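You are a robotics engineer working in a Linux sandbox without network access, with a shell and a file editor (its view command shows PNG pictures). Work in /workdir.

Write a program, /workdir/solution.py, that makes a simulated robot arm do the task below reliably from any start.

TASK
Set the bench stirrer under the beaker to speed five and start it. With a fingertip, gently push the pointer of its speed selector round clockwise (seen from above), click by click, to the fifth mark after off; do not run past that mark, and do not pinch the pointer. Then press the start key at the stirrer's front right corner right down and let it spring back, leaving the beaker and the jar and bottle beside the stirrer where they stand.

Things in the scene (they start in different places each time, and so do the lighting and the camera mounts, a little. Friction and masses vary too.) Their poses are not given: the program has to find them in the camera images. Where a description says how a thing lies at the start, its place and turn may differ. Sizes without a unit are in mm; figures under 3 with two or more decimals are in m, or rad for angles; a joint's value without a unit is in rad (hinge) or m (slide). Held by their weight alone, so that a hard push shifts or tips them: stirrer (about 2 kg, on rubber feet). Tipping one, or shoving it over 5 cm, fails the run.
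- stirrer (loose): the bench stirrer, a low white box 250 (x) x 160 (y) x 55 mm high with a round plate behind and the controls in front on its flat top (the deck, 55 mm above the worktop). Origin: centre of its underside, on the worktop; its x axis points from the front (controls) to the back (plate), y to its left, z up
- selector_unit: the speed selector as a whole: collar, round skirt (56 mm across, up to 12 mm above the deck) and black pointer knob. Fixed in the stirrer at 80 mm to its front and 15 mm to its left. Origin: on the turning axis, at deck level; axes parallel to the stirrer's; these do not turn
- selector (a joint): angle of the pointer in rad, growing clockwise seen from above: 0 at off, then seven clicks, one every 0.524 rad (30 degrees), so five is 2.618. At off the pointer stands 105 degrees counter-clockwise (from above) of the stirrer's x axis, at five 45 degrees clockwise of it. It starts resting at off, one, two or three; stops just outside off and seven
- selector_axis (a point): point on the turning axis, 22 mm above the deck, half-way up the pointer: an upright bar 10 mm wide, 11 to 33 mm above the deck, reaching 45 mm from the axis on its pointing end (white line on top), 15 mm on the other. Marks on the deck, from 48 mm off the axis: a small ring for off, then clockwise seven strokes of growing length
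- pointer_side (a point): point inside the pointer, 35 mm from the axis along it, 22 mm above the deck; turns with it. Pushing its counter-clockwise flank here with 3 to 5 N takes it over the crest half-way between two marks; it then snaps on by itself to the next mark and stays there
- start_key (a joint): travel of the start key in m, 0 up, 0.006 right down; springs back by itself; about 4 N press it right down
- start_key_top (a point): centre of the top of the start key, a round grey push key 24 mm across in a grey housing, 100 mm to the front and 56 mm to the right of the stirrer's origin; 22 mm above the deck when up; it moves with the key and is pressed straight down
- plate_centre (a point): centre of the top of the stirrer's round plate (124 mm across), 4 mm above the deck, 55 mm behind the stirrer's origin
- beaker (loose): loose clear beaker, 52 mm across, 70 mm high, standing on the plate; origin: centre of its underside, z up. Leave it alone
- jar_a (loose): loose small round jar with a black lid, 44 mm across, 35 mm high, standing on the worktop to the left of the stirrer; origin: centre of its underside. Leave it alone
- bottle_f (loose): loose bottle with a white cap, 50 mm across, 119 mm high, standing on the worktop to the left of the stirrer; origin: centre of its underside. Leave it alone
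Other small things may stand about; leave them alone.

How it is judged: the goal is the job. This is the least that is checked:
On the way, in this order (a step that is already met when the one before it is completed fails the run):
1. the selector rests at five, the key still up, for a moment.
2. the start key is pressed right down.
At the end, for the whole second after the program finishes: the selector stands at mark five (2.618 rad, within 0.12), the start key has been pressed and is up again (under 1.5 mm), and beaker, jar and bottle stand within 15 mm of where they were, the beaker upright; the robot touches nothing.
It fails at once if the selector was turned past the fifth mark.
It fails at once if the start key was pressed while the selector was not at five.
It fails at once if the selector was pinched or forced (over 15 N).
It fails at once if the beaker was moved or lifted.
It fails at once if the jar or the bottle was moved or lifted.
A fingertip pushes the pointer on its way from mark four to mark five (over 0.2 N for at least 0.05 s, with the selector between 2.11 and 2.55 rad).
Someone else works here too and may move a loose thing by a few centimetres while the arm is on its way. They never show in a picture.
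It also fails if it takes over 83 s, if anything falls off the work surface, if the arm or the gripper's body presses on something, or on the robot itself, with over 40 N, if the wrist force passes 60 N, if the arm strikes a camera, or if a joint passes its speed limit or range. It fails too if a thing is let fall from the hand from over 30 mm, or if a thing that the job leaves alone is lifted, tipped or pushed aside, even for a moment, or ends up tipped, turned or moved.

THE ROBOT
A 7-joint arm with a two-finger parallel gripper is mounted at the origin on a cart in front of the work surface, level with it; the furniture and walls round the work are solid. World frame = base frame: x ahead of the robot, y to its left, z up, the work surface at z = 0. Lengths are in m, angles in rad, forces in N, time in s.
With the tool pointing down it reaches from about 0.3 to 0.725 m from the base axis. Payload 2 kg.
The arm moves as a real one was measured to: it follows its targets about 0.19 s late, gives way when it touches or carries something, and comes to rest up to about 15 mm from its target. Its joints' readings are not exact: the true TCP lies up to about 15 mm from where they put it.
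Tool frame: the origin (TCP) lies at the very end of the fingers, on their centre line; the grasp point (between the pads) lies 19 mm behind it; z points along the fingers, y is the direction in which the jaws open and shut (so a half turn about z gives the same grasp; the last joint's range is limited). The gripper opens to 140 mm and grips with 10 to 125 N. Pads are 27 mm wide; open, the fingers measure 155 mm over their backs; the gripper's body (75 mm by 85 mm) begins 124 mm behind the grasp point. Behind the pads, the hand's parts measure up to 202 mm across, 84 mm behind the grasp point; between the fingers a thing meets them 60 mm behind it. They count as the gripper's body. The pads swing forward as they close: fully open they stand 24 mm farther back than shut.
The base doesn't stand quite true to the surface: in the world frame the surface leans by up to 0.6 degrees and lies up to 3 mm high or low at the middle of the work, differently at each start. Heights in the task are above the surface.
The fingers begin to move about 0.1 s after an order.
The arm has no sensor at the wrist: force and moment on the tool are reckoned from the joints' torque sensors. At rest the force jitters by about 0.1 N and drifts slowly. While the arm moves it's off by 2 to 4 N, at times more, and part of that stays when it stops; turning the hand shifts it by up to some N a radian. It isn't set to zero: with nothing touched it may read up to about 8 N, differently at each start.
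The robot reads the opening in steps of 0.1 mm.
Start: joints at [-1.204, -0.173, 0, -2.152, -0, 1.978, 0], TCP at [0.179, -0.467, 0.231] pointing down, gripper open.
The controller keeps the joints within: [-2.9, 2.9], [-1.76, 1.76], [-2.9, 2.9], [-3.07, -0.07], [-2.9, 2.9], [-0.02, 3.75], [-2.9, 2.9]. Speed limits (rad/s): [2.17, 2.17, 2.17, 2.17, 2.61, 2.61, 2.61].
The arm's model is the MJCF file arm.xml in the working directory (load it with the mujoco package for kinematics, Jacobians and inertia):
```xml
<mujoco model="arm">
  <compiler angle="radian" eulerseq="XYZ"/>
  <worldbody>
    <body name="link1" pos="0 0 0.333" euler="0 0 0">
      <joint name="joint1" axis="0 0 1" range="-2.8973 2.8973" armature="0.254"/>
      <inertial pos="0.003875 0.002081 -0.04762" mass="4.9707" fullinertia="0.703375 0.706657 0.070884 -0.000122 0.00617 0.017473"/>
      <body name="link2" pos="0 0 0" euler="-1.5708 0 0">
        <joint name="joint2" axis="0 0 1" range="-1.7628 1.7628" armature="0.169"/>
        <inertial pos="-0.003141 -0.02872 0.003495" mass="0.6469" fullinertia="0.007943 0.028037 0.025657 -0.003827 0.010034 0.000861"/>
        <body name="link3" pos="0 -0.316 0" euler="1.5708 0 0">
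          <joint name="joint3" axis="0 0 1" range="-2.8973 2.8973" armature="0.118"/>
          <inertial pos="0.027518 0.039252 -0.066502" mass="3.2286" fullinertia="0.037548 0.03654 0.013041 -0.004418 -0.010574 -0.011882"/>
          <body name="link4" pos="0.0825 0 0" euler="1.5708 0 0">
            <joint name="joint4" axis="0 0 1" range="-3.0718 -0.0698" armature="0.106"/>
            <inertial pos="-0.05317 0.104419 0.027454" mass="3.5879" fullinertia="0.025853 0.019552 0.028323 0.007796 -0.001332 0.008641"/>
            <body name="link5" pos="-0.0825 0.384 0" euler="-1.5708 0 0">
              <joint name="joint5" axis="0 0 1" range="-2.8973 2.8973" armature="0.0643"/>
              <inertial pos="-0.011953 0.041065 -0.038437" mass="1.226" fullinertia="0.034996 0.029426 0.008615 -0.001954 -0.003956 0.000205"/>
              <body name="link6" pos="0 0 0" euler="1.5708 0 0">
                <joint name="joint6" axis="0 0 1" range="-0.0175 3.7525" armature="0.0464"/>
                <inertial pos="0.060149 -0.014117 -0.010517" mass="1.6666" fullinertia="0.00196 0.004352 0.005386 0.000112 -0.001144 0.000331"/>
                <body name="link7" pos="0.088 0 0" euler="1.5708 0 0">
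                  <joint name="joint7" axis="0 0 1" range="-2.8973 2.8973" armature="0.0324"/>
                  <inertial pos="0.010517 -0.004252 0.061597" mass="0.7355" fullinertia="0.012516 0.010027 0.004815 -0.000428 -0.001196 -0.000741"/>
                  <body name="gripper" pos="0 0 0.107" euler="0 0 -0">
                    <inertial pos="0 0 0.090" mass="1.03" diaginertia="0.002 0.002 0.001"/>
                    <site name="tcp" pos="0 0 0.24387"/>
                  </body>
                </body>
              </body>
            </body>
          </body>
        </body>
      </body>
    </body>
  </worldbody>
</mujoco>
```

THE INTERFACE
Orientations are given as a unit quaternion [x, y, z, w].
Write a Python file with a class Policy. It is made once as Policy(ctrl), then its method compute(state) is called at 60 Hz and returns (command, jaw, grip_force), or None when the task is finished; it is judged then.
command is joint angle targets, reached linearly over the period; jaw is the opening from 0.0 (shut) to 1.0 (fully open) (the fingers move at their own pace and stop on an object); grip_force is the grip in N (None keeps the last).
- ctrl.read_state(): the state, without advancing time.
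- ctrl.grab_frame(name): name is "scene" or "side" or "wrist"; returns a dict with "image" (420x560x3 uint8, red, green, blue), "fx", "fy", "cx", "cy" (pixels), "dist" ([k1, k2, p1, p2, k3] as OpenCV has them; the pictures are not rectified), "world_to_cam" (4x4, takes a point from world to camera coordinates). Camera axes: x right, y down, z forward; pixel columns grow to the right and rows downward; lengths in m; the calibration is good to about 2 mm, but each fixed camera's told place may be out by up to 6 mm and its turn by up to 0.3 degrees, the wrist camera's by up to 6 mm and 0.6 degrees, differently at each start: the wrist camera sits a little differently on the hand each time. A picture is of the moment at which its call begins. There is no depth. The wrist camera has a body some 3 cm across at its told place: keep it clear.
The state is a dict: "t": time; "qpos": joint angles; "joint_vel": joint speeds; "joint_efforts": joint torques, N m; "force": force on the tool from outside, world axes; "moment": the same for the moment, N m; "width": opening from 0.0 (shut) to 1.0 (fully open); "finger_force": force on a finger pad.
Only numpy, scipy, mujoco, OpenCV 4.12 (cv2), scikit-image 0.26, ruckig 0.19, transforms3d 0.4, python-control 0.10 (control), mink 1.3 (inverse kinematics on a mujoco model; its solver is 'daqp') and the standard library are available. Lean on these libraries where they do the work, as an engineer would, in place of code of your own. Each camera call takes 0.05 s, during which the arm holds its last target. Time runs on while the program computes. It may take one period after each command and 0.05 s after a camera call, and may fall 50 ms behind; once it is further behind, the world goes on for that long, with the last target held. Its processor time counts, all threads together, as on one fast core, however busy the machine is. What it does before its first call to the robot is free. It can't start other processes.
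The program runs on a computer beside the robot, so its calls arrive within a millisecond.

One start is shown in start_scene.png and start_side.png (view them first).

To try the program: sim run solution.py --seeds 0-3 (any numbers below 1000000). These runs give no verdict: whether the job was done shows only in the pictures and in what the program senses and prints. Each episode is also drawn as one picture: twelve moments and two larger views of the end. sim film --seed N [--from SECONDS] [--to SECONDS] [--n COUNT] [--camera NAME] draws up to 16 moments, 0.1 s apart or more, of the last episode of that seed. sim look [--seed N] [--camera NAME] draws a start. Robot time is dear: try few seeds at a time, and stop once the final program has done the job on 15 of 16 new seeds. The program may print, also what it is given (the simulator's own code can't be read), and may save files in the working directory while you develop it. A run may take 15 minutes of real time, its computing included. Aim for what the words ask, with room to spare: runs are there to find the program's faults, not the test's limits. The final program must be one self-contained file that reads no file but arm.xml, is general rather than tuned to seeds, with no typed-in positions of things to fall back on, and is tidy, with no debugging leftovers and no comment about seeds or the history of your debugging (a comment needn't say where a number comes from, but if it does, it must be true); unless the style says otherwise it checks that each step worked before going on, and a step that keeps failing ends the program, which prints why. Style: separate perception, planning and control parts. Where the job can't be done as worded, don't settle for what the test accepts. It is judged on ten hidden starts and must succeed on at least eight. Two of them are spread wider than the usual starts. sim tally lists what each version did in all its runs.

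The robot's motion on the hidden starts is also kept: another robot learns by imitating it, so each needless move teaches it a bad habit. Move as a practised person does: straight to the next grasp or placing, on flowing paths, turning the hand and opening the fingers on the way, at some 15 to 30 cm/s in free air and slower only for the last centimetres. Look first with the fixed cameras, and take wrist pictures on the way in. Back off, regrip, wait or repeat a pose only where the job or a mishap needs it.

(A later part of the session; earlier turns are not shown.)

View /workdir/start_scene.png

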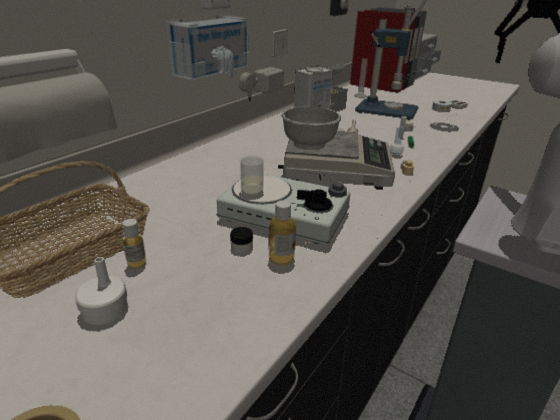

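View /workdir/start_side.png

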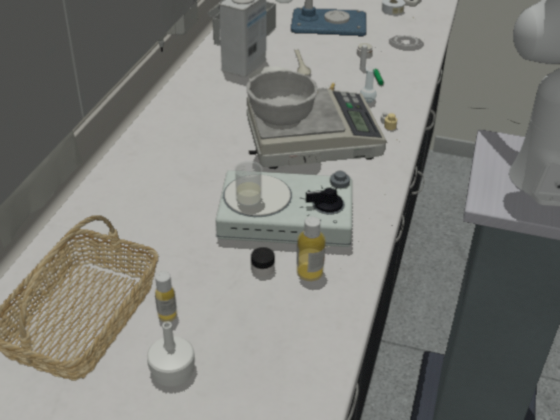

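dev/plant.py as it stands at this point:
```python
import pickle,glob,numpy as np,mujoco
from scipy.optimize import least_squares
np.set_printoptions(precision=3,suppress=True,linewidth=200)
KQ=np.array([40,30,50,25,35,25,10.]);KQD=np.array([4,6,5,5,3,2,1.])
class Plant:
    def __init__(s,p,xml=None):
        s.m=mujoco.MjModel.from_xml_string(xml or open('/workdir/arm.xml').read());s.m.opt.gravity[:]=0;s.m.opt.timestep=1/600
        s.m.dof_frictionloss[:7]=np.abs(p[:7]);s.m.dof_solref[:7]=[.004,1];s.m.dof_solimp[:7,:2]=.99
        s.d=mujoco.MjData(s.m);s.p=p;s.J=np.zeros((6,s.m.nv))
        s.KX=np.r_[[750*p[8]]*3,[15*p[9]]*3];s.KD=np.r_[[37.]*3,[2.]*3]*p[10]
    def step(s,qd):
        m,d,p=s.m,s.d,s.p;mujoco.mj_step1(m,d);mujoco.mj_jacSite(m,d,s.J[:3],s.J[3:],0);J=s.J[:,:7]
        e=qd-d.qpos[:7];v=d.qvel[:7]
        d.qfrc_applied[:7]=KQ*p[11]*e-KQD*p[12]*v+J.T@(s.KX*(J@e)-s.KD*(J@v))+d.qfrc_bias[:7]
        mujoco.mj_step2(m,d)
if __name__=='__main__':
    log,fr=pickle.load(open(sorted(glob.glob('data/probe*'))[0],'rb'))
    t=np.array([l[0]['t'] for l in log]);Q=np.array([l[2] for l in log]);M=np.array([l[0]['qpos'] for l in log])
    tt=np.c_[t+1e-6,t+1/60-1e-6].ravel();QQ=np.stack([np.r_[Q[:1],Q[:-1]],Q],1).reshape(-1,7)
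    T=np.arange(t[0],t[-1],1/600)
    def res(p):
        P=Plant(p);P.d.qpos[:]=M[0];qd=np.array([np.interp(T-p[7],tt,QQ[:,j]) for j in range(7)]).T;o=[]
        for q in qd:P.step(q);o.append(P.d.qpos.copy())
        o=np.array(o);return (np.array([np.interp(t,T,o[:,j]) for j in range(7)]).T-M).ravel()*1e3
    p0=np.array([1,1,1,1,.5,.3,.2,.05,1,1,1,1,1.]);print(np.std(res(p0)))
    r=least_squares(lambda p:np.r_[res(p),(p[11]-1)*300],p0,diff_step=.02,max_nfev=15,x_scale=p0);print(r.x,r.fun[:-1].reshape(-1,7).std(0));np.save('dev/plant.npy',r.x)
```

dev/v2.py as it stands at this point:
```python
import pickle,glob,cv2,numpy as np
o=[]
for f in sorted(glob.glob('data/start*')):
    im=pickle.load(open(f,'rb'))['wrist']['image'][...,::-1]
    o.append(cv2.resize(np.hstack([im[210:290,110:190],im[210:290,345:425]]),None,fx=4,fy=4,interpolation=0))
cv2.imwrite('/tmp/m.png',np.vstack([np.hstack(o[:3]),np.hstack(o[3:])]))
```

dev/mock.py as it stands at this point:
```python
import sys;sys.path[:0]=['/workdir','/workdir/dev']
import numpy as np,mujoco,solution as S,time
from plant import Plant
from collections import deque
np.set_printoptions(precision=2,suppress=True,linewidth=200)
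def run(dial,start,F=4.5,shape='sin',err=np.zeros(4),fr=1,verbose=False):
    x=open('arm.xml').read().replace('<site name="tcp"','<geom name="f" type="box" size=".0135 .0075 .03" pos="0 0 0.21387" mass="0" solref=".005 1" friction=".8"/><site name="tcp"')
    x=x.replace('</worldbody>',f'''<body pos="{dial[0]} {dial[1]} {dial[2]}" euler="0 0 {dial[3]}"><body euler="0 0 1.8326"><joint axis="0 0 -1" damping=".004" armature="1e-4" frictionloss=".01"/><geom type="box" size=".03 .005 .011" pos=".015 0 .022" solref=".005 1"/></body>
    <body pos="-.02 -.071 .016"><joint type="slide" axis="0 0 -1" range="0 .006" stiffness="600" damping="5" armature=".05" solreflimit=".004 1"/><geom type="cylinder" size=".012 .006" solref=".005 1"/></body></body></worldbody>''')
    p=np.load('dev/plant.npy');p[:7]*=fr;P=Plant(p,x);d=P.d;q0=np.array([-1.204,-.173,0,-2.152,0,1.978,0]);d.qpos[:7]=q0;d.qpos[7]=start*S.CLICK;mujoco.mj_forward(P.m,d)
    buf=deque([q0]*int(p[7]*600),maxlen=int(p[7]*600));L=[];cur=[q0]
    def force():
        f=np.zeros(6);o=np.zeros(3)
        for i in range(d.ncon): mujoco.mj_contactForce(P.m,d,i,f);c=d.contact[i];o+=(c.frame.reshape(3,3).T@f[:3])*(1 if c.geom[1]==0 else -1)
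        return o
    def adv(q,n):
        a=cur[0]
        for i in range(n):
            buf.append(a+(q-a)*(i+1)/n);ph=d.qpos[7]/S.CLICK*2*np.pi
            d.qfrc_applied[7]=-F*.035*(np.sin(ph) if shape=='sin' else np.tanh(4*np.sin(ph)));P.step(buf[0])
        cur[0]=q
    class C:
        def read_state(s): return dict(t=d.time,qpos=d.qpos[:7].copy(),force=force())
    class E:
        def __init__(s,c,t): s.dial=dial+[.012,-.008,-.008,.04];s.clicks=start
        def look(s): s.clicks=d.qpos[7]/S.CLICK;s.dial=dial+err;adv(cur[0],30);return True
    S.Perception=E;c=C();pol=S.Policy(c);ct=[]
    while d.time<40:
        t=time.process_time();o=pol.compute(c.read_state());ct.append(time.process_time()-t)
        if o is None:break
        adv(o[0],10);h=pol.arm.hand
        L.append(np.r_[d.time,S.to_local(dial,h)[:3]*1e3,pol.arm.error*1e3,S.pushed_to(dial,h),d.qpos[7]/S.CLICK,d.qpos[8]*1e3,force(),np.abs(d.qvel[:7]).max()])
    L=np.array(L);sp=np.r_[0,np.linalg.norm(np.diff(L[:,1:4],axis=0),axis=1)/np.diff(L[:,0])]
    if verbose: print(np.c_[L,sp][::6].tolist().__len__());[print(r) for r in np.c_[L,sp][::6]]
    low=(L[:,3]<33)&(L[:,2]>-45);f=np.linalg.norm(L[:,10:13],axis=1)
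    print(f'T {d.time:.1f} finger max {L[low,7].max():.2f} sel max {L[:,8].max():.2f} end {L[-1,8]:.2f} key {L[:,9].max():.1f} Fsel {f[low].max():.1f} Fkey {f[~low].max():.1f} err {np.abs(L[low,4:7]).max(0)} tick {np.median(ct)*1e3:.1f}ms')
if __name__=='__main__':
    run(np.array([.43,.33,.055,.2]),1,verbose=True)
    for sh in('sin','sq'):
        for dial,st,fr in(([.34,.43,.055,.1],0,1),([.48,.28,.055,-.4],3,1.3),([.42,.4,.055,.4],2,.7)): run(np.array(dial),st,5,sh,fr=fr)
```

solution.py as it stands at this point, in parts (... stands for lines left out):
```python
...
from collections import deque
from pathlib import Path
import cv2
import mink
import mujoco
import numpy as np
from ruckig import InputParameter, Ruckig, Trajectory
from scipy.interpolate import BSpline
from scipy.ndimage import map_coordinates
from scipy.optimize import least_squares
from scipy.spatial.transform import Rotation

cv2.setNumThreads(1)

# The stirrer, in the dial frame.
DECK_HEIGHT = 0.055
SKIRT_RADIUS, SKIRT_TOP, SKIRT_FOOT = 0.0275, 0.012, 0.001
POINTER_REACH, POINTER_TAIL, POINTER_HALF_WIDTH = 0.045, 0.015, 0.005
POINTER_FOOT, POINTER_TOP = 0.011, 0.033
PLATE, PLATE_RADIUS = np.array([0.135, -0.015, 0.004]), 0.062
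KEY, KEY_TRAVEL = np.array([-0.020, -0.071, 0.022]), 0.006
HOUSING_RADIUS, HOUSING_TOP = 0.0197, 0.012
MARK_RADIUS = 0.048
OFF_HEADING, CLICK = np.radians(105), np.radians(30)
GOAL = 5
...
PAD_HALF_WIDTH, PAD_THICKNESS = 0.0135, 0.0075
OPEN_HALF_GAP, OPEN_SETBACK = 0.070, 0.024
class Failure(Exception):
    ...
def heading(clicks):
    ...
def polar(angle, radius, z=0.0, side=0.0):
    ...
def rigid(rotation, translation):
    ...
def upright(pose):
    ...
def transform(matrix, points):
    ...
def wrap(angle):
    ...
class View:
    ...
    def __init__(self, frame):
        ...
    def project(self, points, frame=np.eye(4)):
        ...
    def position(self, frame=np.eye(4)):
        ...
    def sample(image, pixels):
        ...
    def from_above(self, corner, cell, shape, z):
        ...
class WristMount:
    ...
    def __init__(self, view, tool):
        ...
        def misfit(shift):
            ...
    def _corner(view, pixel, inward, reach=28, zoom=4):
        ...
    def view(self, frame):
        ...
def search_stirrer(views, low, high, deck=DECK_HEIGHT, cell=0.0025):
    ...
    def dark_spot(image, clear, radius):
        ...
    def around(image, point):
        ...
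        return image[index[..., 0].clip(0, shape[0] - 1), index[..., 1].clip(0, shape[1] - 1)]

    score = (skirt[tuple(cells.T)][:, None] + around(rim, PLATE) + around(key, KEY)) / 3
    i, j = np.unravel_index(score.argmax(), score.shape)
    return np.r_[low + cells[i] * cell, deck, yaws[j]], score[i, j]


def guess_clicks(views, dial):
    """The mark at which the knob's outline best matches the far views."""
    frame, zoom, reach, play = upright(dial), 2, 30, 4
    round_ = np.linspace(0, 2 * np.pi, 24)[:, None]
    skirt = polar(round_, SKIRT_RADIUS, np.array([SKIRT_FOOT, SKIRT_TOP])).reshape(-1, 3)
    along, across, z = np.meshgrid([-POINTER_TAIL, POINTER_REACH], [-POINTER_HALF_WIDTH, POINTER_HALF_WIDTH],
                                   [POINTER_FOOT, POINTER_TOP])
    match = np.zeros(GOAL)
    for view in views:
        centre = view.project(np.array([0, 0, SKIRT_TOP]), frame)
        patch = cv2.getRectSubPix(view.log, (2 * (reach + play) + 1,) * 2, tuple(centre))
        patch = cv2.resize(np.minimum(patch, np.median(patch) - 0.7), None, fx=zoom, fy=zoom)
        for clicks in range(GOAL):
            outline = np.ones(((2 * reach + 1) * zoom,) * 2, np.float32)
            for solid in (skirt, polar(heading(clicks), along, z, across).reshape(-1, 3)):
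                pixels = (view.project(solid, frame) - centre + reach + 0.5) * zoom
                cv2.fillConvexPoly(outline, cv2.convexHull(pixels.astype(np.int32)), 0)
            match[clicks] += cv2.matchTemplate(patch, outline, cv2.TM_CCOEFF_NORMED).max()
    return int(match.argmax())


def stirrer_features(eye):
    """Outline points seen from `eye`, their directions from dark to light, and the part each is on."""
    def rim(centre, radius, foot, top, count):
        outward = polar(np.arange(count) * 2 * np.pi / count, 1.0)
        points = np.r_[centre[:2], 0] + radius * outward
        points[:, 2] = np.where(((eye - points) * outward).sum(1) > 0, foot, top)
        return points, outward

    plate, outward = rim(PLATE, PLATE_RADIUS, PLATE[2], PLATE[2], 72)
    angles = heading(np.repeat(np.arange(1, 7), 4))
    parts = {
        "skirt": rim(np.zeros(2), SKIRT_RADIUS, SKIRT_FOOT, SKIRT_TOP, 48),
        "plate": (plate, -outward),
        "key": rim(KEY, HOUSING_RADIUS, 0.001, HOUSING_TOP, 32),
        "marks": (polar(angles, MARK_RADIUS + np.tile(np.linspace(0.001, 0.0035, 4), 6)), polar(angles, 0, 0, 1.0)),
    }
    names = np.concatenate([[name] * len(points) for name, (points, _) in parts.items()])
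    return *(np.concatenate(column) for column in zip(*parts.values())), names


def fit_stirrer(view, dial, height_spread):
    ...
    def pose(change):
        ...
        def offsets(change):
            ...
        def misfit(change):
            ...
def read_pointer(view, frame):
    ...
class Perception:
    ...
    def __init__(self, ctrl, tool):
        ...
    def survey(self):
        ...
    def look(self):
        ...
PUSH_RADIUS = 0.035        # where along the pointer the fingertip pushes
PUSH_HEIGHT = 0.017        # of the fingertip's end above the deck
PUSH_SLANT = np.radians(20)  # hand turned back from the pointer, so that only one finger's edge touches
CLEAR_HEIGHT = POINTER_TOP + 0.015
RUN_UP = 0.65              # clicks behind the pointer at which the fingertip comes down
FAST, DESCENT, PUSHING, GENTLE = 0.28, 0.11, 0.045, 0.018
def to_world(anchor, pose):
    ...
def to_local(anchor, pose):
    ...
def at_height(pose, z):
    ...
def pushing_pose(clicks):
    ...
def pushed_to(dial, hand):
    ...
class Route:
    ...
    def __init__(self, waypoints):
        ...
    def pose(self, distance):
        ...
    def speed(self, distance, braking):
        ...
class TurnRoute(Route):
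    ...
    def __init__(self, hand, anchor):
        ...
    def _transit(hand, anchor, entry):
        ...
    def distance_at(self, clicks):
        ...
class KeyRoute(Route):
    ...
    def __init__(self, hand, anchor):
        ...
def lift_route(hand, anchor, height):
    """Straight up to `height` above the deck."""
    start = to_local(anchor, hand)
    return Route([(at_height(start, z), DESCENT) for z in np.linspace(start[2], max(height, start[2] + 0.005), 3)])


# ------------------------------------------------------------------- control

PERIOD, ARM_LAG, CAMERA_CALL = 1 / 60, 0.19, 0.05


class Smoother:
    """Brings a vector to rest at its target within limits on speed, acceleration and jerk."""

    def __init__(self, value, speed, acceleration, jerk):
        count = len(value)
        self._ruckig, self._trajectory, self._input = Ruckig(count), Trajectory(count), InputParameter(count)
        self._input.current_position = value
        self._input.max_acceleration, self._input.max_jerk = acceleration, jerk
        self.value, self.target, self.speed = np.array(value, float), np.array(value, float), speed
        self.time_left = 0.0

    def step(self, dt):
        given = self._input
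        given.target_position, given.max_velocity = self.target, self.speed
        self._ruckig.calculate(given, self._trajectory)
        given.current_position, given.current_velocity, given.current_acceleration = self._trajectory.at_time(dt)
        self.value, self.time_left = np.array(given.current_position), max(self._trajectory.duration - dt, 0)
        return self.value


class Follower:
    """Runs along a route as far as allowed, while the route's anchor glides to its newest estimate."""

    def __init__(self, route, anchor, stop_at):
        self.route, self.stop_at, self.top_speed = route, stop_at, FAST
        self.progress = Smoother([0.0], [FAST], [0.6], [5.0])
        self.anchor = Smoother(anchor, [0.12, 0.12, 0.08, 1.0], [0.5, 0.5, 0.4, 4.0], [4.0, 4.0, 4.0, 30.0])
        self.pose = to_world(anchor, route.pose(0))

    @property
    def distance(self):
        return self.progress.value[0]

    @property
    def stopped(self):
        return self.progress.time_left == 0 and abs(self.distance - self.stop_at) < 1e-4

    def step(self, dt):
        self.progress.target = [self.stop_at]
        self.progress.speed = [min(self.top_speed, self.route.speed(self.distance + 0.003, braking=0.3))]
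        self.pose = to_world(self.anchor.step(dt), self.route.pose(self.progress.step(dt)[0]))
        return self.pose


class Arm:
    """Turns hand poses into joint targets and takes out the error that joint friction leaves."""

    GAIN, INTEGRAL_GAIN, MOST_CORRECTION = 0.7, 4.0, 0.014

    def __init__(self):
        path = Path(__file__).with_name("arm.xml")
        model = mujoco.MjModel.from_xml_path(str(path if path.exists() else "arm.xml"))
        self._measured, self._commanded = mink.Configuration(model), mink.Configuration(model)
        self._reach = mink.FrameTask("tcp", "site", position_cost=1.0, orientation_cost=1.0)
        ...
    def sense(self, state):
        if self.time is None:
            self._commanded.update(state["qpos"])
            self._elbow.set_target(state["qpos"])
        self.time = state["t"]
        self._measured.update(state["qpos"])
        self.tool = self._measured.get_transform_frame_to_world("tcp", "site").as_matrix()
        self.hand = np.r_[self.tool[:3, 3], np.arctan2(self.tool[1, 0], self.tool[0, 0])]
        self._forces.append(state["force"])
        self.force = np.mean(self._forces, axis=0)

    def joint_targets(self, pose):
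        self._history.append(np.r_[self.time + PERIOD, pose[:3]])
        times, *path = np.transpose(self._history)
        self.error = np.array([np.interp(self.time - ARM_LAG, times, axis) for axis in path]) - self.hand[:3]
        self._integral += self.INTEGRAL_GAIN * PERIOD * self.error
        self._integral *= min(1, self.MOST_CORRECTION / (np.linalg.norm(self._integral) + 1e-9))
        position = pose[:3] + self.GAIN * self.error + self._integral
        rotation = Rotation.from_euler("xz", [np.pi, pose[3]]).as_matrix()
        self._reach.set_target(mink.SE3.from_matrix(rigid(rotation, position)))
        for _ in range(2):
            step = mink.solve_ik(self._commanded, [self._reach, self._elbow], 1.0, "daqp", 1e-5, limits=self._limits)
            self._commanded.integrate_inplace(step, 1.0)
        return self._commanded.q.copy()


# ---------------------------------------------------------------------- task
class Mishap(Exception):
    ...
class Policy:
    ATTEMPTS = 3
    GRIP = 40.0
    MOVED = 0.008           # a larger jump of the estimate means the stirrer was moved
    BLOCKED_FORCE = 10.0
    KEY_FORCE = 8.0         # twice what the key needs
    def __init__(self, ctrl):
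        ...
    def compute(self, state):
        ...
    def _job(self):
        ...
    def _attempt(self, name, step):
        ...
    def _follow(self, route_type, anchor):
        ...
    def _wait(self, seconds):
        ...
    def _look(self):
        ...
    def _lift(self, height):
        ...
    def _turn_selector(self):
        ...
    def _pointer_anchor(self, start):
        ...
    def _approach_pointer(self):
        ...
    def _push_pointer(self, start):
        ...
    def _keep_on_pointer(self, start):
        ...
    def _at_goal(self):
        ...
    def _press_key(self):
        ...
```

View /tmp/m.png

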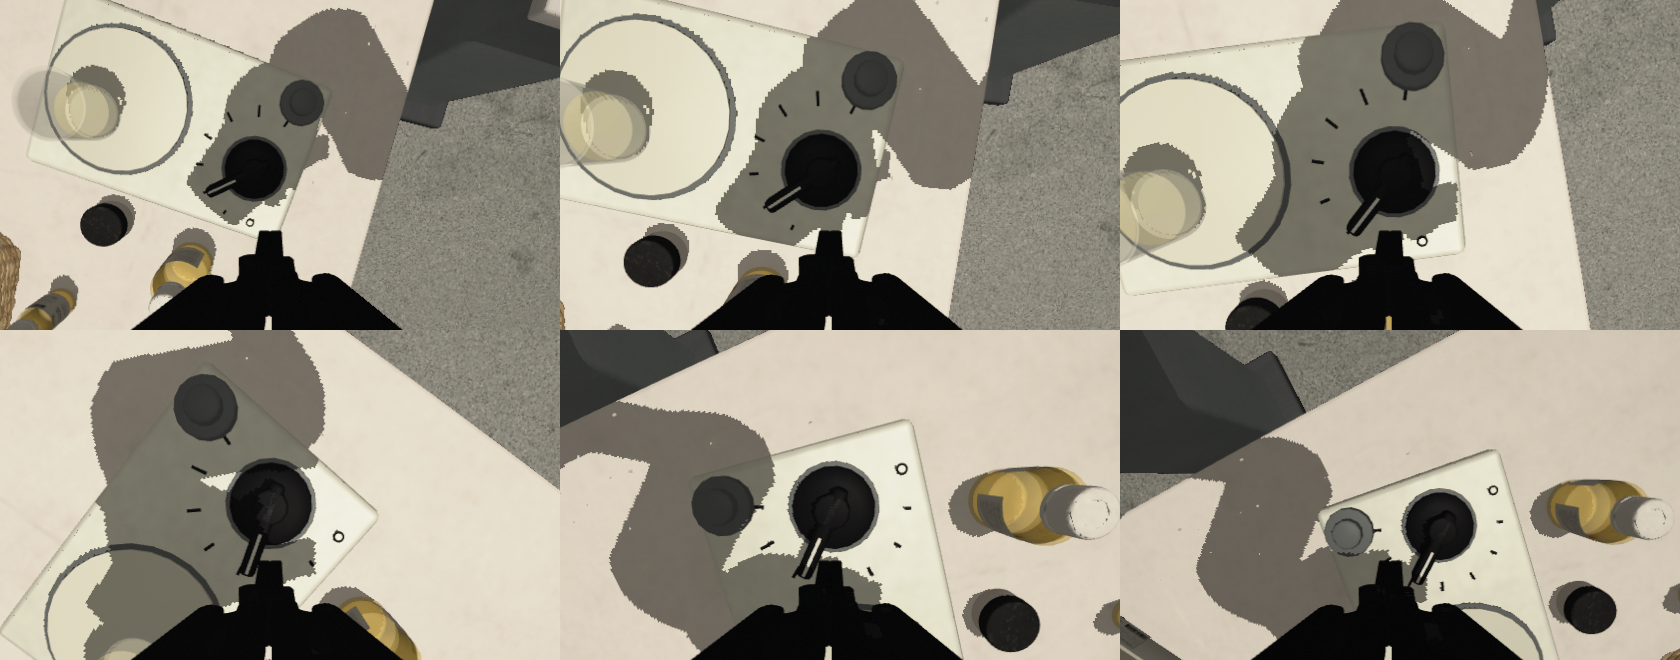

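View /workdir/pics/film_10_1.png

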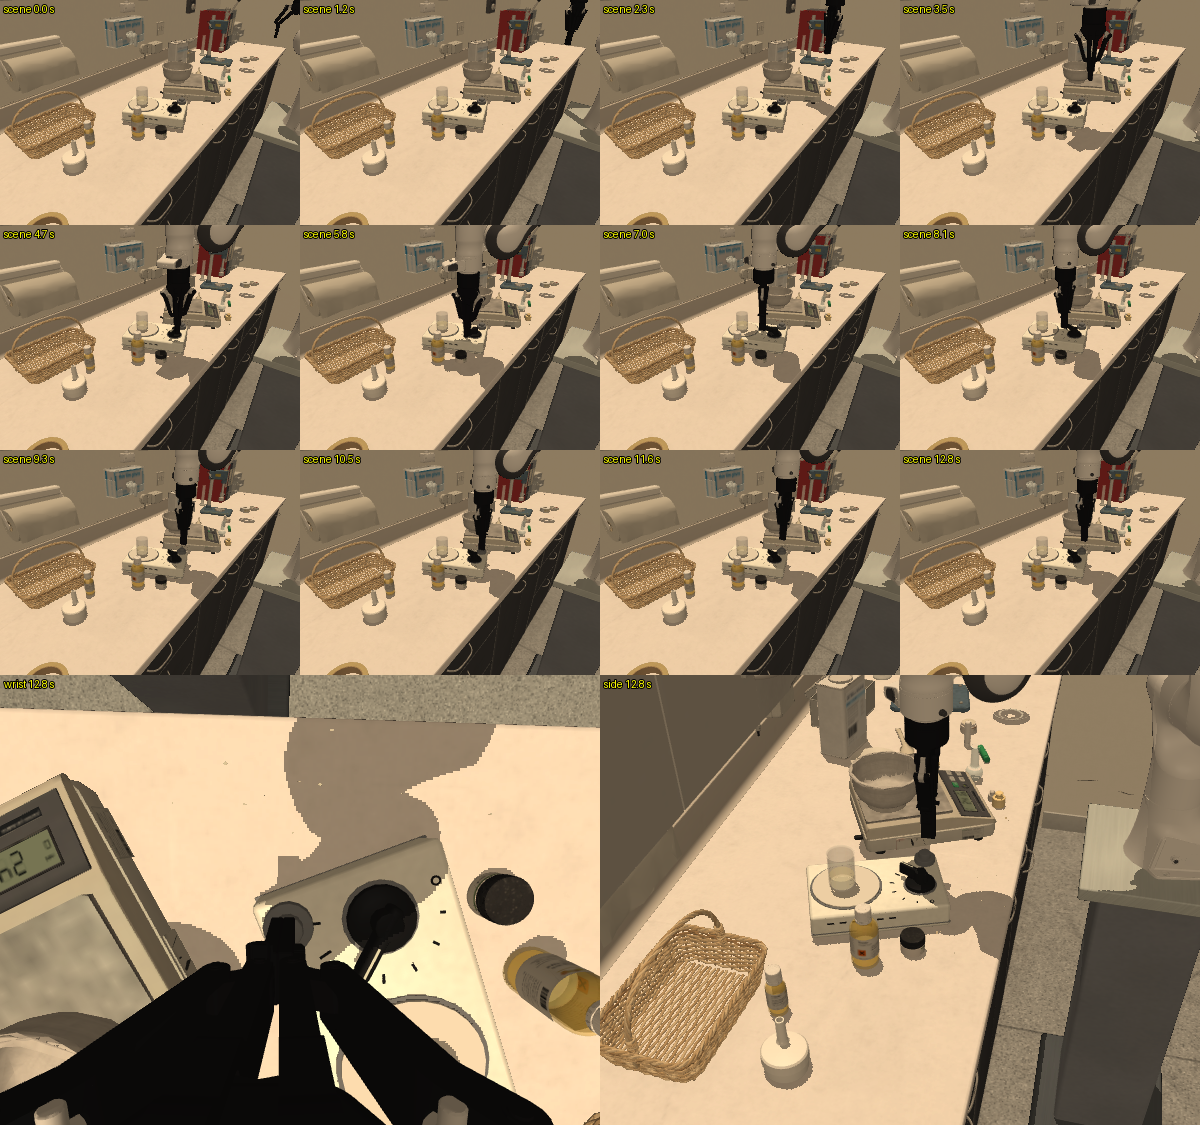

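```bash
cd /workdir; cat > dev/plant.py <<'E'
import pickle,glob,numpy as np,mujoco
from scipy.optimize import least_squares
np.set_printoptions(precision=3,suppress=True,linewidth=200)
# p: friction(7) delay KQ(7) KQD(7) Kx Kr Dx Dr loadfric(7)
P0=np.r_[1.4,1.5,.8,.8,1,1,.6,.06,40,30,50,25,35,25,10,4,6,5,5,3,2,1,1000,40,120,6]
class Plant:
    def __init__(s,p,xml=None):
        s.m=mujoco.MjModel.from_xml_string(xml or open('/workdir/arm.xml').read());s.m.opt.gravity[:]=0;s.m.opt.timestep=1/600
        s.m.dof_frictionloss[:7]=np.abs(p[:7]);s.m.dof_solref[:7]=[.004,1];s.m.dof_solimp[:7,:2]=.99;s.m.dof_damping[:7]=p[15:22]
        s.d=mujoco.MjData(s.m);s.p=p;s.J=np.zeros((6,s.m.nv))
        s.KX=np.repeat(p[22:24],3);s.KD=np.repeat(p[24:26],3)
    def step(s,qd):
        m,d,p=s.m,s.d,s.p;mujoco.mj_step1(m,d);mujoco.mj_jacSite(m,d,s.J[:3],s.J[3:],0);J=s.J[:,:7]
        e=qd-d.qpos[:7];v=d.qvel[:7]
        d.qfrc_applied[:7]=p[8:15]*e+J.T@(s.KX*(J@e)-s.KD*(J@v))+d.qfrc_bias[:7]
        mujoco.mj_step2(m,d)
def load():
    o=[]
    log,fr=pickle.load(open(sorted(glob.glob('data/probe*'))[0],'rb'))
    o.append((np.array([l[0]['t'] for l in log]),np.array([l[2] for l in log]),np.array([l[0]['qpos'] for l in log])))
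    for f in sorted(glob.glob('data/run*'))[:2]:
        st=pickle.load(open(f,'rb'))['st'][:-1]
        t=np.array([s['t'] for s in st]);t[:-1]=t[1:]-1/60;ts=np.array([s['t'] for s in st])
        for a,b in((.5,5.),(8.,10.)):
            k=(ts>a)&(ts<b);o.append((t[k],np.array([s['cmd'] for s in st])[k],np.array([[np.interp(x,ts,[s['qpos'][j] for s in st]) for j in range(7)] for x in t[k]])))
    return o
def res(lp):
    p=P0*np.exp(lp);R=[]
    for t,Q,M in DATA:
        tt=np.c_[t+1e-6,t+1/60-1e-6].ravel();QQ=np.stack([np.r_[Q[:1],Q[:-1]],Q],1).reshape(-1,7);T=np.arange(t[0],t[-1],1/600)
        P=Plant(p);P.d.qpos[:]=M[0];qd=np.array([np.interp(T-p[7],tt,QQ[:,j]) for j in range(7)]).T;o=[]
        for q in qd:P.step(q);o.append(P.d.qpos.copy())
        o=np.array(o);E=(np.array([np.interp(t,T,o[:,j]) for j in range(7)]).T-M)*1e3;R.append(np.c_[E,2*E@P.J[:3].T])
    return np.r_[np.vstack(R).ravel(),lp*30]
if __name__=='__main__':
    from multiprocessing import Pool
    DATA=load();pool=Pool(4)
    def jac(x):
        r=pool.map(res,[x]+[x+.03*e for e in np.eye(len(x))]);return (np.array(r[1:])-r[0]).T/.03
    r=least_squares(res,np.zeros(26),jac,max_nfev=25);p=P0*np.exp(r.x);print(p,r.fun[:-26].reshape(-1,10).std(0));np.save('dev/plant.npy',p)
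E
time python dev/plant.py
cat > dev/guess.py <<'E'
import sys;sys.path.insert(0,'/workdir')
from solution import *
import pickle,glob
o=[]
for f in sorted(glob.glob('data/start*')):
    D=pickle.load(open(f,'rb'));V=[View(D[n]) for n in('scene','side')];p,s=search_stirrer(V,(.15,-.8),(.95,.8));print(guess_clicks(V,p))
    o.append(np.vstack([cv2.resize(cv2.getRectSubPix(v.grey,(80,80),tuple(v.project(p[:3]+[0,0,.012]))),None,fx=4,fy=4,interpolation=2) for v in V]))
cv2.imwrite('/tmp/m.png',(np.hstack(o)*1.3).clip(0,255).astype('u1'))
E
python dev/guess.py
```

View /tmp/m.png

```text
[  1.074   1.256   0.856   0.471   2.126   1.975   0.329   0.066  69.482  60.345  75.912   8.35   36.083  94.441  15.564  10.472   8.842   3.257   5.783   3.024  10.646   1.907 282.788   9.615
  16.651   1.369] [2.028 2.41  1.294 2.24  0.339 3.065 0.967 2.683 3.93  2.346]
1
1
1
1
1
3

real	0m52.924s
user	2m43.742s
sys	0m0.594s
```

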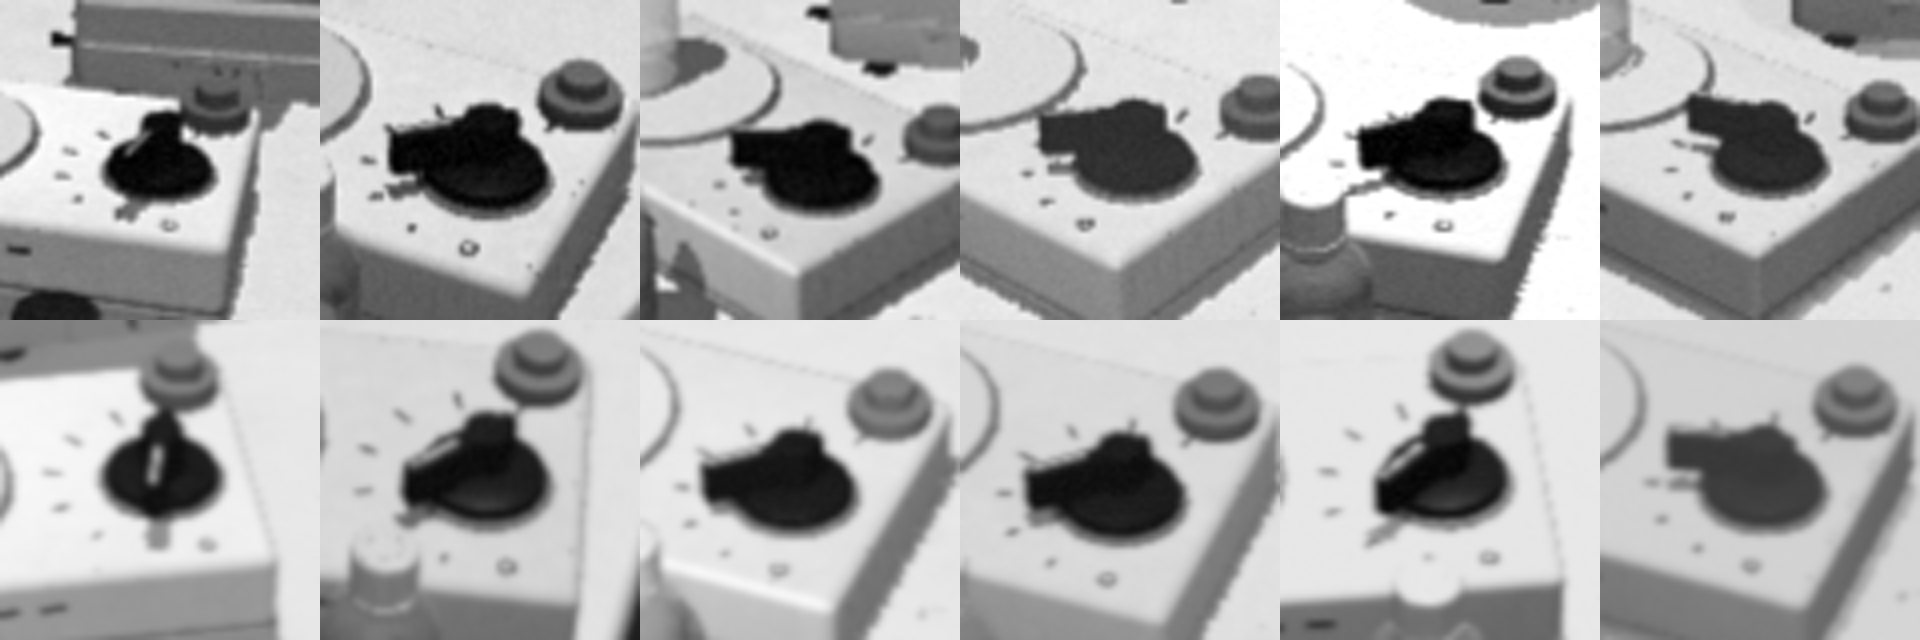

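```bash
cd /workdir; python - <<'E'
s=open('solution.py').read()
a=s.index('def guess_clicks');b=s.index('def stirrer_features')
s=s[:a]+'''def guess_clicks(views, dial):
    """The mark at which the knob's outline best matches the far views."""
    frame, zoom, reach, play = upright(dial), 2, 32, 4
    circle = np.linspace(0, 2 * np.pi, 24)[:, None]
    skirt = polar(circle, SKIRT_RADIUS, np.array([SKIRT_FOOT, SKIRT_TOP]))
    hub = polar(circle, HUB_RADIUS, np.array([POINTER_FOOT, POINTER_TOP]))
    along, across, z = np.meshgrid([-POINTER_TAIL, POINTER_REACH], [-POINTER_HALF_WIDTH, POINTER_HALF_WIDTH],
                                   [POINTER_FOOT, POINTER_TOP])
    match = np.zeros(GOAL)
    for view in views:
        centre = view.project(np.array([0, 0, SKIRT_TOP]), frame)
        patch = cv2.getRectSubPix(view.grey, (2 * (reach + play) + 1,) * 2, tuple(centre))
        black, white = np.percentile(patch, [3, 70])
        patch = np.minimum(cv2.resize(patch, None, fx=zoom, fy=zoom), black + 0.4 * (white - black))
        for clicks in range(GOAL):
            outline = np.ones(((2 * reach + 1) * zoom,) * 2, np.float32)
            for solid in (skirt, hub, polar(heading(clicks), along, z, across)):
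                pixels = (view.project(solid.reshape(-1, 3), frame) - centre + reach + 0.5) * zoom
                cv2.fillConvexPoly(outline, cv2.convexHull(pixels.astype(np.int32)), 0)
            outline = cv2.dilate(outline, np.ones((2, 2), np.uint8))
            match[clicks] += cv2.matchTemplate(patch, outline, cv2.TM_CCOEFF_NORMED).max()
    print(match)
    return int(match.argmax())


'''+s[b:]
s=s.replace("POINTER_FOOT, POINTER_TOP = 0.011, 0.033","POINTER_FOOT, POINTER_TOP, HUB_RADIUS = 0.011, 0.033, 0.011")
a=s.index('    def joint_targets');b=s.index('        rotation = Rotation.from_euler("xz"')
s=s[:a]+'''    def joint_targets(self, pose):
        self._history.append(np.r_[self.time + PERIOD, pose[:3]])
        times, *path = np.transpose(self._history)
        delayed = np.array([np.interp(self.time - self.DELAY, times, axis) for axis in path])
        self._expected += (delayed - self._expected) * (1 - np.exp((self._last_time - self.time) / (ARM_LAG - self.DELAY)))
        self._last_time = self.time
        self.error = self._expected - self.hand[:3]
        self._integral += self.INTEGRAL_GAIN * PERIOD * self.error
        self._integral *= min(1, self.MOST_CORRECTION / (np.linalg.norm(self._integral) + 1e-9))
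        position = pose[:3] + self.GAIN * self.error + self._integral
'''+s[b:]
s=s.replace("0.7, 4.0, 0.014","0.7, 4.0, 0.014\n    DELAY = 0.07")
s=s.replace('''            self._elbow.set_target(state["qpos"])
''','''            self._elbow.set_target(state["qpos"])
            self._expected = self._commanded.get_transform_frame_to_world("tcp", "site").translation().copy()
            self._last_time = state["t"]
''')
open('solution.py','w').write(s)
s=open('dev/mock.py').read()
s=s.replace("force=force())","force=force(),finger_force=np.linalg.norm(force())/2)").replace('damping=".004"','damping=".012"')
s=s.replace("    print(f'T {d.time","    hop=(L[:,0]>L[low,0].max()-.5);ov=np.hypot(L[:,1]+20,L[:,2]+71)[hop&(L[:,3]<45)&(L[:,2]<-50)].max()\n    print(f'lat {ov:.1f} hoperr {np.abs(L[hop&(L[:,9]<.1),4:7]).max():.1f} T {d.time")
s=s[:s.index("if __name__")]
open('dev/mock.py','w').write(s)
E
python dev/guess.py; sed -i '/^    print(match)/d' solution.py
cat > dev/tune.py <<'E'
from mock import *
for D,kp,ki in((.185,.7,4),(.07,.7,4),(.07,1.2,4),(.07,1.5,3),(.07,2,4),(.07,1.2,2)):
    S.Arm.DELAY,S.Arm.GAIN,S.Arm.INTEGRAL_GAIN=D,kp,ki;print(D,kp,ki)
    for dial,st,fr in(([.34,.43,.055,.1],0,1),([.45,.3,.055,.36],1,1),([.48,.28,.055,-.4],3,1.3)): run(np.array(dial),st,3.5,'sin',fr=fr)
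E
python dev/tune.py | grep -v Done
```

```text
0.185 0.7 4
lat 6.7 hoperr 11.7 T 12.2 finger max 5.04 sel max 5.04 end 5.00 key 7.2 Fsel 6.3 Fkey 15.6 err [5.61 7.64 4.66] tick 0.9ms
lat 7.1 hoperr 12.0 T 11.2 finger max 5.08 sel max 5.08 end 5.00 key 6.9 Fsel 5.7 Fkey 10.3 err [5.35 6.35 4.22] tick 0.9ms
lat 7.5 hoperr 12.0 T 10.1 finger max 5.11 sel max 5.11 end 5.00 key 7.5 Fsel 6.2 Fkey 14.8 err [5.14 7.25 5.19] tick 0.8ms
0.07 0.7 4
lat 6.1 hoperr 10.7 T 12.2 finger max 5.05 sel max 5.05 end 5.00 key 7.3 Fsel 6.4 Fkey 13.8 err [5.65 7.51 5.72] tick 1.0ms
lat 6.4 hoperr 11.4 T 11.2 finger max 5.07 sel max 5.07 end 5.00 key 7.0 Fsel 6.0 Fkey 10.6 err [5.42 7.44 4.07] tick 2.0ms
lat 6.7 hoperr 11.5 T 10.0 finger max 4.94 sel max 5.04 end 5.00 key 7.1 Fsel 6.6 Fkey 14.2 err [5.74 7.04 5.36] tick 1.0ms
0.07 1.2 4
lat 12.6 hoperr 10.0 T 12.0 finger max 5.07 sel max 5.07 end 5.00 key 6.8 Fsel 7.5 Fkey 9.2 err [6.43 7.35 5.56] tick 0.9ms
lat 12.1 hoperr 11.8 T 11.3 finger max 5.13 sel max 5.13 end 5.00 key 7.3 Fsel 8.5 Fkey 13.2 err [ 7.21  6.65 11.17] tick 0.9ms
lat 12.6 hoperr 11.9 T 10.1 finger max 5.09 sel max 5.09 end 5.00 key 8.1 Fsel 8.6 Fkey 20.9 err [7.02 6.72 5.8 ] tick 0.9ms
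0.07 1.5 3
lat 15.8 hoperr 13.4 T 11.7 finger max 5.03 sel max 5.04 end 5.00 key 7.9 Fsel 9.5 Fkey 18.3 err [ 7.69  7.71 11.43] tick 0.9ms
Mishap while turning the selector: the fingertip is blocked.
Mishap while turning the selector: the fingertip is blocked.
Mishap while turning the selector: the fingertip has missed the pointer.
Stopped: turning the selector failed 3 times.
lat 1227.1 hoperr 1070.2 T 12.9 finger max 9.47 sel max 2.04 end -1.00 key 0.0 Fsel 699.9 Fkey 34.8 err [858.25 368.34 642.76] tick 1.1ms
lat 15.5 hoperr 14.5 T 9.7 finger max 5.04 sel max 5.04 end 5.00 key 7.1 Fsel 7.8 Fkey 11.8 err [9.84 6.4  8.07] tick 1.2ms
0.07 2 4
Mishap while turning the selector: the fingertip has missed the pointer.
Mishap while turning the selector: the fingertip has missed the pointer.
Mishap while turning the selector: the fingertip has missed the pointer.
Stopped: turning the selector failed 3 times.
lat 1286.2 hoperr 1315.3 T 8.2 finger max 9.46 sel max 0.00 end 0.00 key 0.0 Fsel 0.0 Fkey 0.0 err [345.13  92.94 276.03] tick 1.0ms
Mishap while turning the selector: the fingertip has missed the pointer.
Mishap while turning the selector: the fingertip is blocked.
Mishap while turning the selector: the fingertip has missed the pointer.
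Stopped: turning the selector failed 3 times.
Traceback (most recent call last):
  File "/workdir/dev/guess.py", line 6, in <module>
    D=pickle.load(open(f,'rb'));V=[View(D[n]) for n in('scene','side')];p,s=search_stirrer(V,(.15,-.8),(.95,.8));print(guess_clicks(V,p))
                                                                                                                       ~~~~~~~~~~~~^^^^^
  File "/workdir/solution.py", line 211, in guess_clicks
    match[clicks] += cv2.matchTemplate(patch, outline, cv2.TM_CCOEFF_NORMED).max()
                     ~~~~~~~~~~~~~~~~~^^^^^^^^^^^^^^^^^^^^^^^^^^^^^^^^^^^^^^
cv2.error: OpenCV(4.12.0) /io/opencv/modules/imgproc/src/templmatch.cpp:1168: error: (-215:Assertion failed) (depth == CV_8U || depth == CV_32F) && type == _templ.type() && _img.dims() <= 2 in function 'matchTemplate'

Traceback (most recent call last):
  File "/workdir/dev/tune.py", line 4, in <module>
    for dial,st,fr in(([.34,.43,.055,.1],0,1),([.45,.3,.055,.36],1,1),([.48,.28,.055,-.4],3,1.3)): run(np.array(dial),st,3.5,'sin',fr=fr)
                                                                                                   ~~~^^^^^^^^^^^^^^^^^^^^^^^^^^^^^^^^^^^
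  File "/workdir/dev/mock.py", line 36, in run
    hop=(L[:,0]>L[low,0].max()-.5);ov=np.hypot(L[:,1]+20,L[:,2]+71)[hop&(L[:,3]<45)&(L[:,2]<-50)].max()
                                      ~~~~~~~~~~~~~~~~~~~~~~~~~~~~~~~~~~~~~~~~~~~~~~~~~~~~~~~~~~~~~~~^^
ValueError: zero-size array to reduction operation maximum which has no identity
```

```bash
cd /workdir; sed -i 's/black + 0.4 \* (white - black))/float(black + 0.4 * (white - black)))/; s/^    return int(match.argmax())/    print(match)\n&/' solution.py; python dev/guess.py; sed -i '/^    print(match)/d' solution.py
cat > dev/tune.py <<'E'
from mock import *
from solution import *
import io,contextlib
from multiprocessing import Pool
BAND=np.array([14,22,12,25,0,20,11])*1e-3
def job(a):
    kp,ki,kd,ff,w=a
    class A(Arm):
        def joint_targets(s,pose):
            s.GAIN,s.INTEGRAL_GAIN=kp,ki
            if not hasattr(s,'ref'): s.ref=mink.Configuration(s._commanded.model,s._commanded.q);s.z=np.zeros(7);s.e0=np.zeros(3);s.de=np.zeros(3)
            q0=s.ref.q.copy()
            s._reach.set_target(mink.SE3.from_matrix(rigid(Rotation.from_euler("xz",[np.pi,pose[3]]).as_matrix(),pose[:3])))
            for _ in range(2): s.ref.integrate_inplace(mink.solve_ik(s.ref,[s._reach,s._elbow],1.,'daqp',1e-5),1.)
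            dq=s.ref.q-q0; s.z+=(np.sign(dq)-s.z)*(1-np.exp(-abs(dq)/w))
            q=super().joint_targets(pose)
            s.de+=.5*((s.error-s.e0)*60-s.de);s.e0=s.error
            J=s._commanded.get_frame_jacobian('tcp','site');R=s.tool[:3,:3]
            return q+ff*BAND*s.z+np.linalg.pinv(J)@np.r_[R.T@s.de*kd,0,0,0]
    S.Arm=A;f=io.StringIO()
    with contextlib.redirect_stdout(f):
        print(a)
        for dial,st,fr in(([.34,.43,.055,.1],0,.9),([.45,.3,.055,.36],1,1),([.48,.28,.055,-.4],3,1.2)):
            try: run(np.array(dial),st,3.5,'sin',fr=fr)
            except Exception as e: print(e)
    return f.getvalue()
for o in Pool(4).map(job,[(0,2,0,0,1),(.3,3,0,0,1),(.7,4,.08,0,1),(0,2,0,.8,.004),(.3,2,0,.8,.004),(.3,2,.05,.8,.004),(.7,3,.08,.8,.004),(.3,2,0,.8,.012),(.7,3,.08,.8,.012),(1.2,4,.15,.6,.006),(1.2,4,.15,0,.006),(.3,2,.05,1,.004)]): print(o,end='')
E
python dev/tune.py | grep -v Done
```

```text
[1.67577428 1.68509513 1.55833572 1.45440751 1.4316383 ]
1
[1.64819586 1.65603125 1.67158031 1.52042693 1.43745446]
2
[1.66354525 1.71673125 1.73713517 1.64711356 1.50935513]
2
[1.6501087  1.72266829 1.73644161 1.60420126 1.49823338]
2
[1.61384761 1.61975443 1.60339749 1.48042005 1.40405339]
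1
[1.57836455 1.52522844 1.62987542 1.6914835  1.54916501]
3
(0, 2, 0, 0, 1)
Mishap while pressing the start key: the fingertip did not meet the key.
Mishap while pressing the start key: the fingertip did not meet the key.
Mishap while pressing the start key: the fingertip did not meet the key.
Stopped: pressing the start key failed 3 times.
lat 9.9 hoperr 15.9 T 20.2 finger max 5.05 sel max 5.05 end 5.00 key 6.9 Fsel 6.3 Fkey 10.1 err [7.23 7.39 6.46] tick 2.1ms
Mishap while pressing the start key: the fingertip did not meet the key.
Mishap while pressing the start key: the fingertip did not meet the key.
Mishap while pressing the start key: the fingertip did not meet the key.
Stopped: pressing the start key failed 3 times.
lat 9.8 hoperr 16.9 T 19.5 finger max 5.10 sel max 5.11 end 5.00 key 6.9 Fsel 9.7 Fkey 9.8 err [6.33 6.34 6.61] tick 2.0ms
lat 10.7 hoperr 16.7 T 10.3 finger max 5.03 sel max 5.05 end 5.00 key 6.9 Fsel 5.0 Fkey 10.4 err [ 6.22 10.01  6.93] tick 3.0ms
(0.3, 3, 0, 0, 1)
lat 8.4 hoperr 11.5 T 12.4 finger max 5.05 sel max 5.05 end 5.00 key 7.2 Fsel 5.9 Fkey 12.5 err [5.91 6.23 6.28] tick 1.9ms
lat 8.8 hoperr 12.1 T 11.6 finger max 5.07 sel max 5.07 end 5.00 key 7.2 Fsel 7.3 Fkey 12.4 err [5.35 5.34 5.51] tick 2.1ms
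lat 9.6 hoperr 12.2 T 10.2 finger max 4.98 sel max 5.05 end 5.00 key 7.2 Fsel 6.0 Fkey 12.4 err [5.54 7.93 6.62] tick 3.2ms
(0.7, 4, 0.08, 0, 1)
lat 7.1 hoperr 8.5 T 12.2 finger max 4.96 sel max 5.04 end 5.00 key 7.2 Fsel 5.9 Fkey 12.8 err [4.87 5.39 4.64] tick 3.4ms
lat 7.1 hoperr 8.6 T 11.4 finger max 5.07 sel max 5.07 end 5.00 key 7.3 Fsel 8.4 Fkey 13.6 err [4.45 4.97 4.62] tick 2.7ms
lat 7.8 hoperr 9.2 T 10.0 finger max 4.97 sel max 5.04 end 5.00 key 7.2 Fsel 6.0 Fkey 15.3 err [3.82 6.11 4.87] tick 3.1ms
(0, 2, 0, 0.8, 0.004)
lat 20.6 hoperr 16.2 T 12.6 finger max 5.12 sel max 5.12 end 5.00 key 7.0 Fsel 7.4 Fkey 11.2 err [6.93 7.8  9.36] tick 3.0ms
lat 20.1 hoperr 16.3 T 11.6 finger max 4.98 sel max 5.04 end 5.00 key 7.1 Fsel 7.9 Fkey 11.4 err [ 6.39  5.27 10.15] tick 3.1ms
Mishap while turning the selector: the fingertip has missed the pointer.
Mishap while turning the selector: the fingertip has missed the pointer.
Mishap while turning the selector: the fingertip has missed the pointer.
Stopped: turning the selector failed 3 times.
zero-size array to reduction operation maximum which has no identity
(0.3, 2, 0, 0.8, 0.004)
lat 19.5 hoperr 16.2 T 12.5 finger max 5.11 sel max 5.11 end 5.00 key 7.0 Fsel 7.0 Fkey 10.9 err [ 6.94  6.87 10.13] tick 1.9ms
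lat 18.7 hoperr 15.5 T 11.4 finger max 4.99 sel max 5.04 end 5.00 key 7.0 Fsel 7.0 Fkey 10.7 err [ 7.18  4.93 10.44] tick 1.9ms
Mishap while turning the selector: the fingertip has missed the pointer.
Mishap while turning the selector: the fingertip has missed the pointer.
Mishap while turning the selector: the fingertip has missed the pointer.
Stopped: turning the selector failed 3 times.
zero-size array to reduction operation maximum which has no identity
(0.3, 2, 0.05, 0.8, 0.004)
lat 17.0 hoperr 14.6 T 12.4 finger max 5.06 sel max 5.06 end 5.00 key 6.9 Fsel 7.4 Fkey 10.5 err [6.49 4.99 8.86] tick 2.0ms
lat 16.3 hoperr 15.1 T 11.4 finger max 4.94 sel max 5.03 end 5.00 key 6.9 Fsel 7.3 Fkey 10.1 err [6.42 3.82 9.11] tick 2.1ms
lat 17.5 hoperr 17.9 T 10.2 finger max 5.05 sel max 5.05 end 5.00 key 6.9 Fsel 4.8 Fkey 9.8 err [11.67  6.11  9.19] tick 2.8ms
(0.7, 3, 0.08, 0.8, 0.004)
lat 14.9 hoperr 12.3 T 12.2 finger max 5.05 sel max 5.05 end 5.00 key 7.2 Fsel 5.8 Fkey 12.4 err [5.01 4.6  8.08] tick 2.1ms
lat 14.8 hoperr 13.9 T 11.3 finger max 4.91 sel max 5.04 end 5.00 key 7.1 Fsel 5.8 Fkey 12.0 err [5.38 3.29 8.33] tick 2.1ms
lat 15.4 hoperr 15.9 T 10.1 finger max 4.97 sel max 5.04 end 5.00 key 7.2 Fsel 7.0 Fkey 12.6 err [8.93 5.11 7.4 ] tick 2.4ms
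(0.3, 2, 0, 0.8, 0.012)
lat 17.1 hoperr 13.5 T 12.5 finger max 5.08 sel max 5.08 end 5.00 key 7.1 Fsel 7.8 Fkey 11.6 err [5.74 6.61 9.68] tick 3.1ms
lat 16.6 hoperr 14.3 T 11.4 finger max 5.05 sel max 5.05 end 5.00 key 7.0 Fsel 8.4 Fkey 11.3 err [ 6.53  5.7  10.25] tick 3.3ms
lat 18.3 hoperr 18.5 T 10.3 finger max 5.10 sel max 5.10 end 5.00 key 6.9 Fsel 6.3 Fkey 10.5 err [11.    5.55  7.28] tick 3.7ms
(0.7, 3, 0.08, 0.8, 0.012)
lat 12.1 hoperr 10.0 T 12.2 finger max 5.00 sel max 5.03 end 5.00 key 7.2 Fsel 5.6 Fkey 12.5 err [5.83 4.09 7.45] tick 3.3ms
lat 12.3 hoperr 11.8 T 11.2 finger max 4.97 sel max 5.04 end 5.00 key 7.2 Fsel 6.6 Fkey 12.4 err [4.9  3.97 7.72] tick 3.6ms
lat 13.1 hoperr 13.6 T 10.2 finger max 5.07 sel max 5.07 end 5.00 key 7.2 Fsel 5.5 Fkey 12.7 err [7.8  4.32 5.37] tick 3.7ms
(1.2, 4, 0.15, 0.6, 0.006)
Mishap while turning the selector: the pointer was not seen to reach five.
Mishap while turning the selector: the fingertip has missed the pointer.
Mishap while turning the selector: the fingertip has missed the pointer.
Stopped: turning the selector failed 3 times.
lat 1287.7 hoperr 1384.5 T 10.2 finger max 9.64 sel max 0.02 end 0.00 key 0.0 Fsel 0.0 Fkey 96.1 err [786.65 251.05 277.78] tick 2.2ms
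Mishap while turning the selector: the fingertip has missed the pointer.
Mishap while turning the selector: the fingertip is blocked.
Mishap while turning the selector: the fingertip has missed the pointer.
Stopped: turning the selector failed 3 times.
lat 930.0 hoperr 916.4 T 10.7 finger max 9.62 sel max 1.09 end -3.00 key 0.0 Fsel 81.1 Fkey 354.8 err [772.99 245.38 197.32] tick 2.0ms
Mishap while turning the selector: the fingertip is blocked.
Mishap while turning the selector: the fingertip has missed the pointer.
Mishap while turning the selector: the fingertip has missed the pointer.
Stopped: turning the selector failed 3 times.
lat 951.0 hoperr 1428.7 T 9.2 finger max 9.34 sel max 5.17 end 5.00 key 0.0 Fsel 390.1 Fkey 168.3 err [975.82 558.17 397.91] tick 2.0ms
(1.2, 4, 0.15, 0, 0.006)
Mishap while turning the selector: the fingertip is blocked.
Mishap while turning the selector: the fingertip is blocked.
Mishap while turning the selector: the fingertip has missed the pointer.
Stopped: turning the selector failed 3 times.
lat 183.8 hoperr 491.9 T 9.6 finger max 9.48 sel max 0.15 end -3.00 key 0.0 Fsel 771.9 Fkey 2455.4 err [165.47 293.16 315.6 ] tick 2.0ms
Mishap while turning the selector: the fingertip is blocked.
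Mishap while turning the selector: the fingertip is blocked.
Mishap while turning the selector: the fingertip has missed the pointer.
Stopped: turning the selector failed 3 times.
lat 323.9 hoperr 295.6 T 9.7 finger max 9.58 sel max 1.04 end -4.00 key 0.0 Fsel 93.7 Fkey 4438.4 err [155.44  90.08 245.88] tick 3.5ms
Mishap while turning the selector: the fingertip is blocked.
Stopped: the selector is past five.
zero-size array to reduction operation maximum which has no identity
(0.3, 2, 0.05, 1, 0.004)
lat 19.6 hoperr 17.3 T 12.3 finger max 5.06 sel max 5.07 end 5.00 key 6.9 Fsel 7.1 Fkey 9.9 err [6.71 6.63 9.15] tick 3.7ms
lat 18.7 hoperr 17.4 T 11.3 finger max 4.93 sel max 5.04 end 5.00 key 7.1 Fsel 7.4 Fkey 11.4 err [7.03 5.2  9.37] tick 2.4ms
Mishap while turning the selector: the fingertip is blocked.
lat 20.1 hoperr 20.7 T 13.9 finger max 5.06 sel max 5.05 end 5.00 key 6.9 Fsel 21.8 Fkey 10.6 err [13.27 11.94 21.78] tick 2.3ms
```

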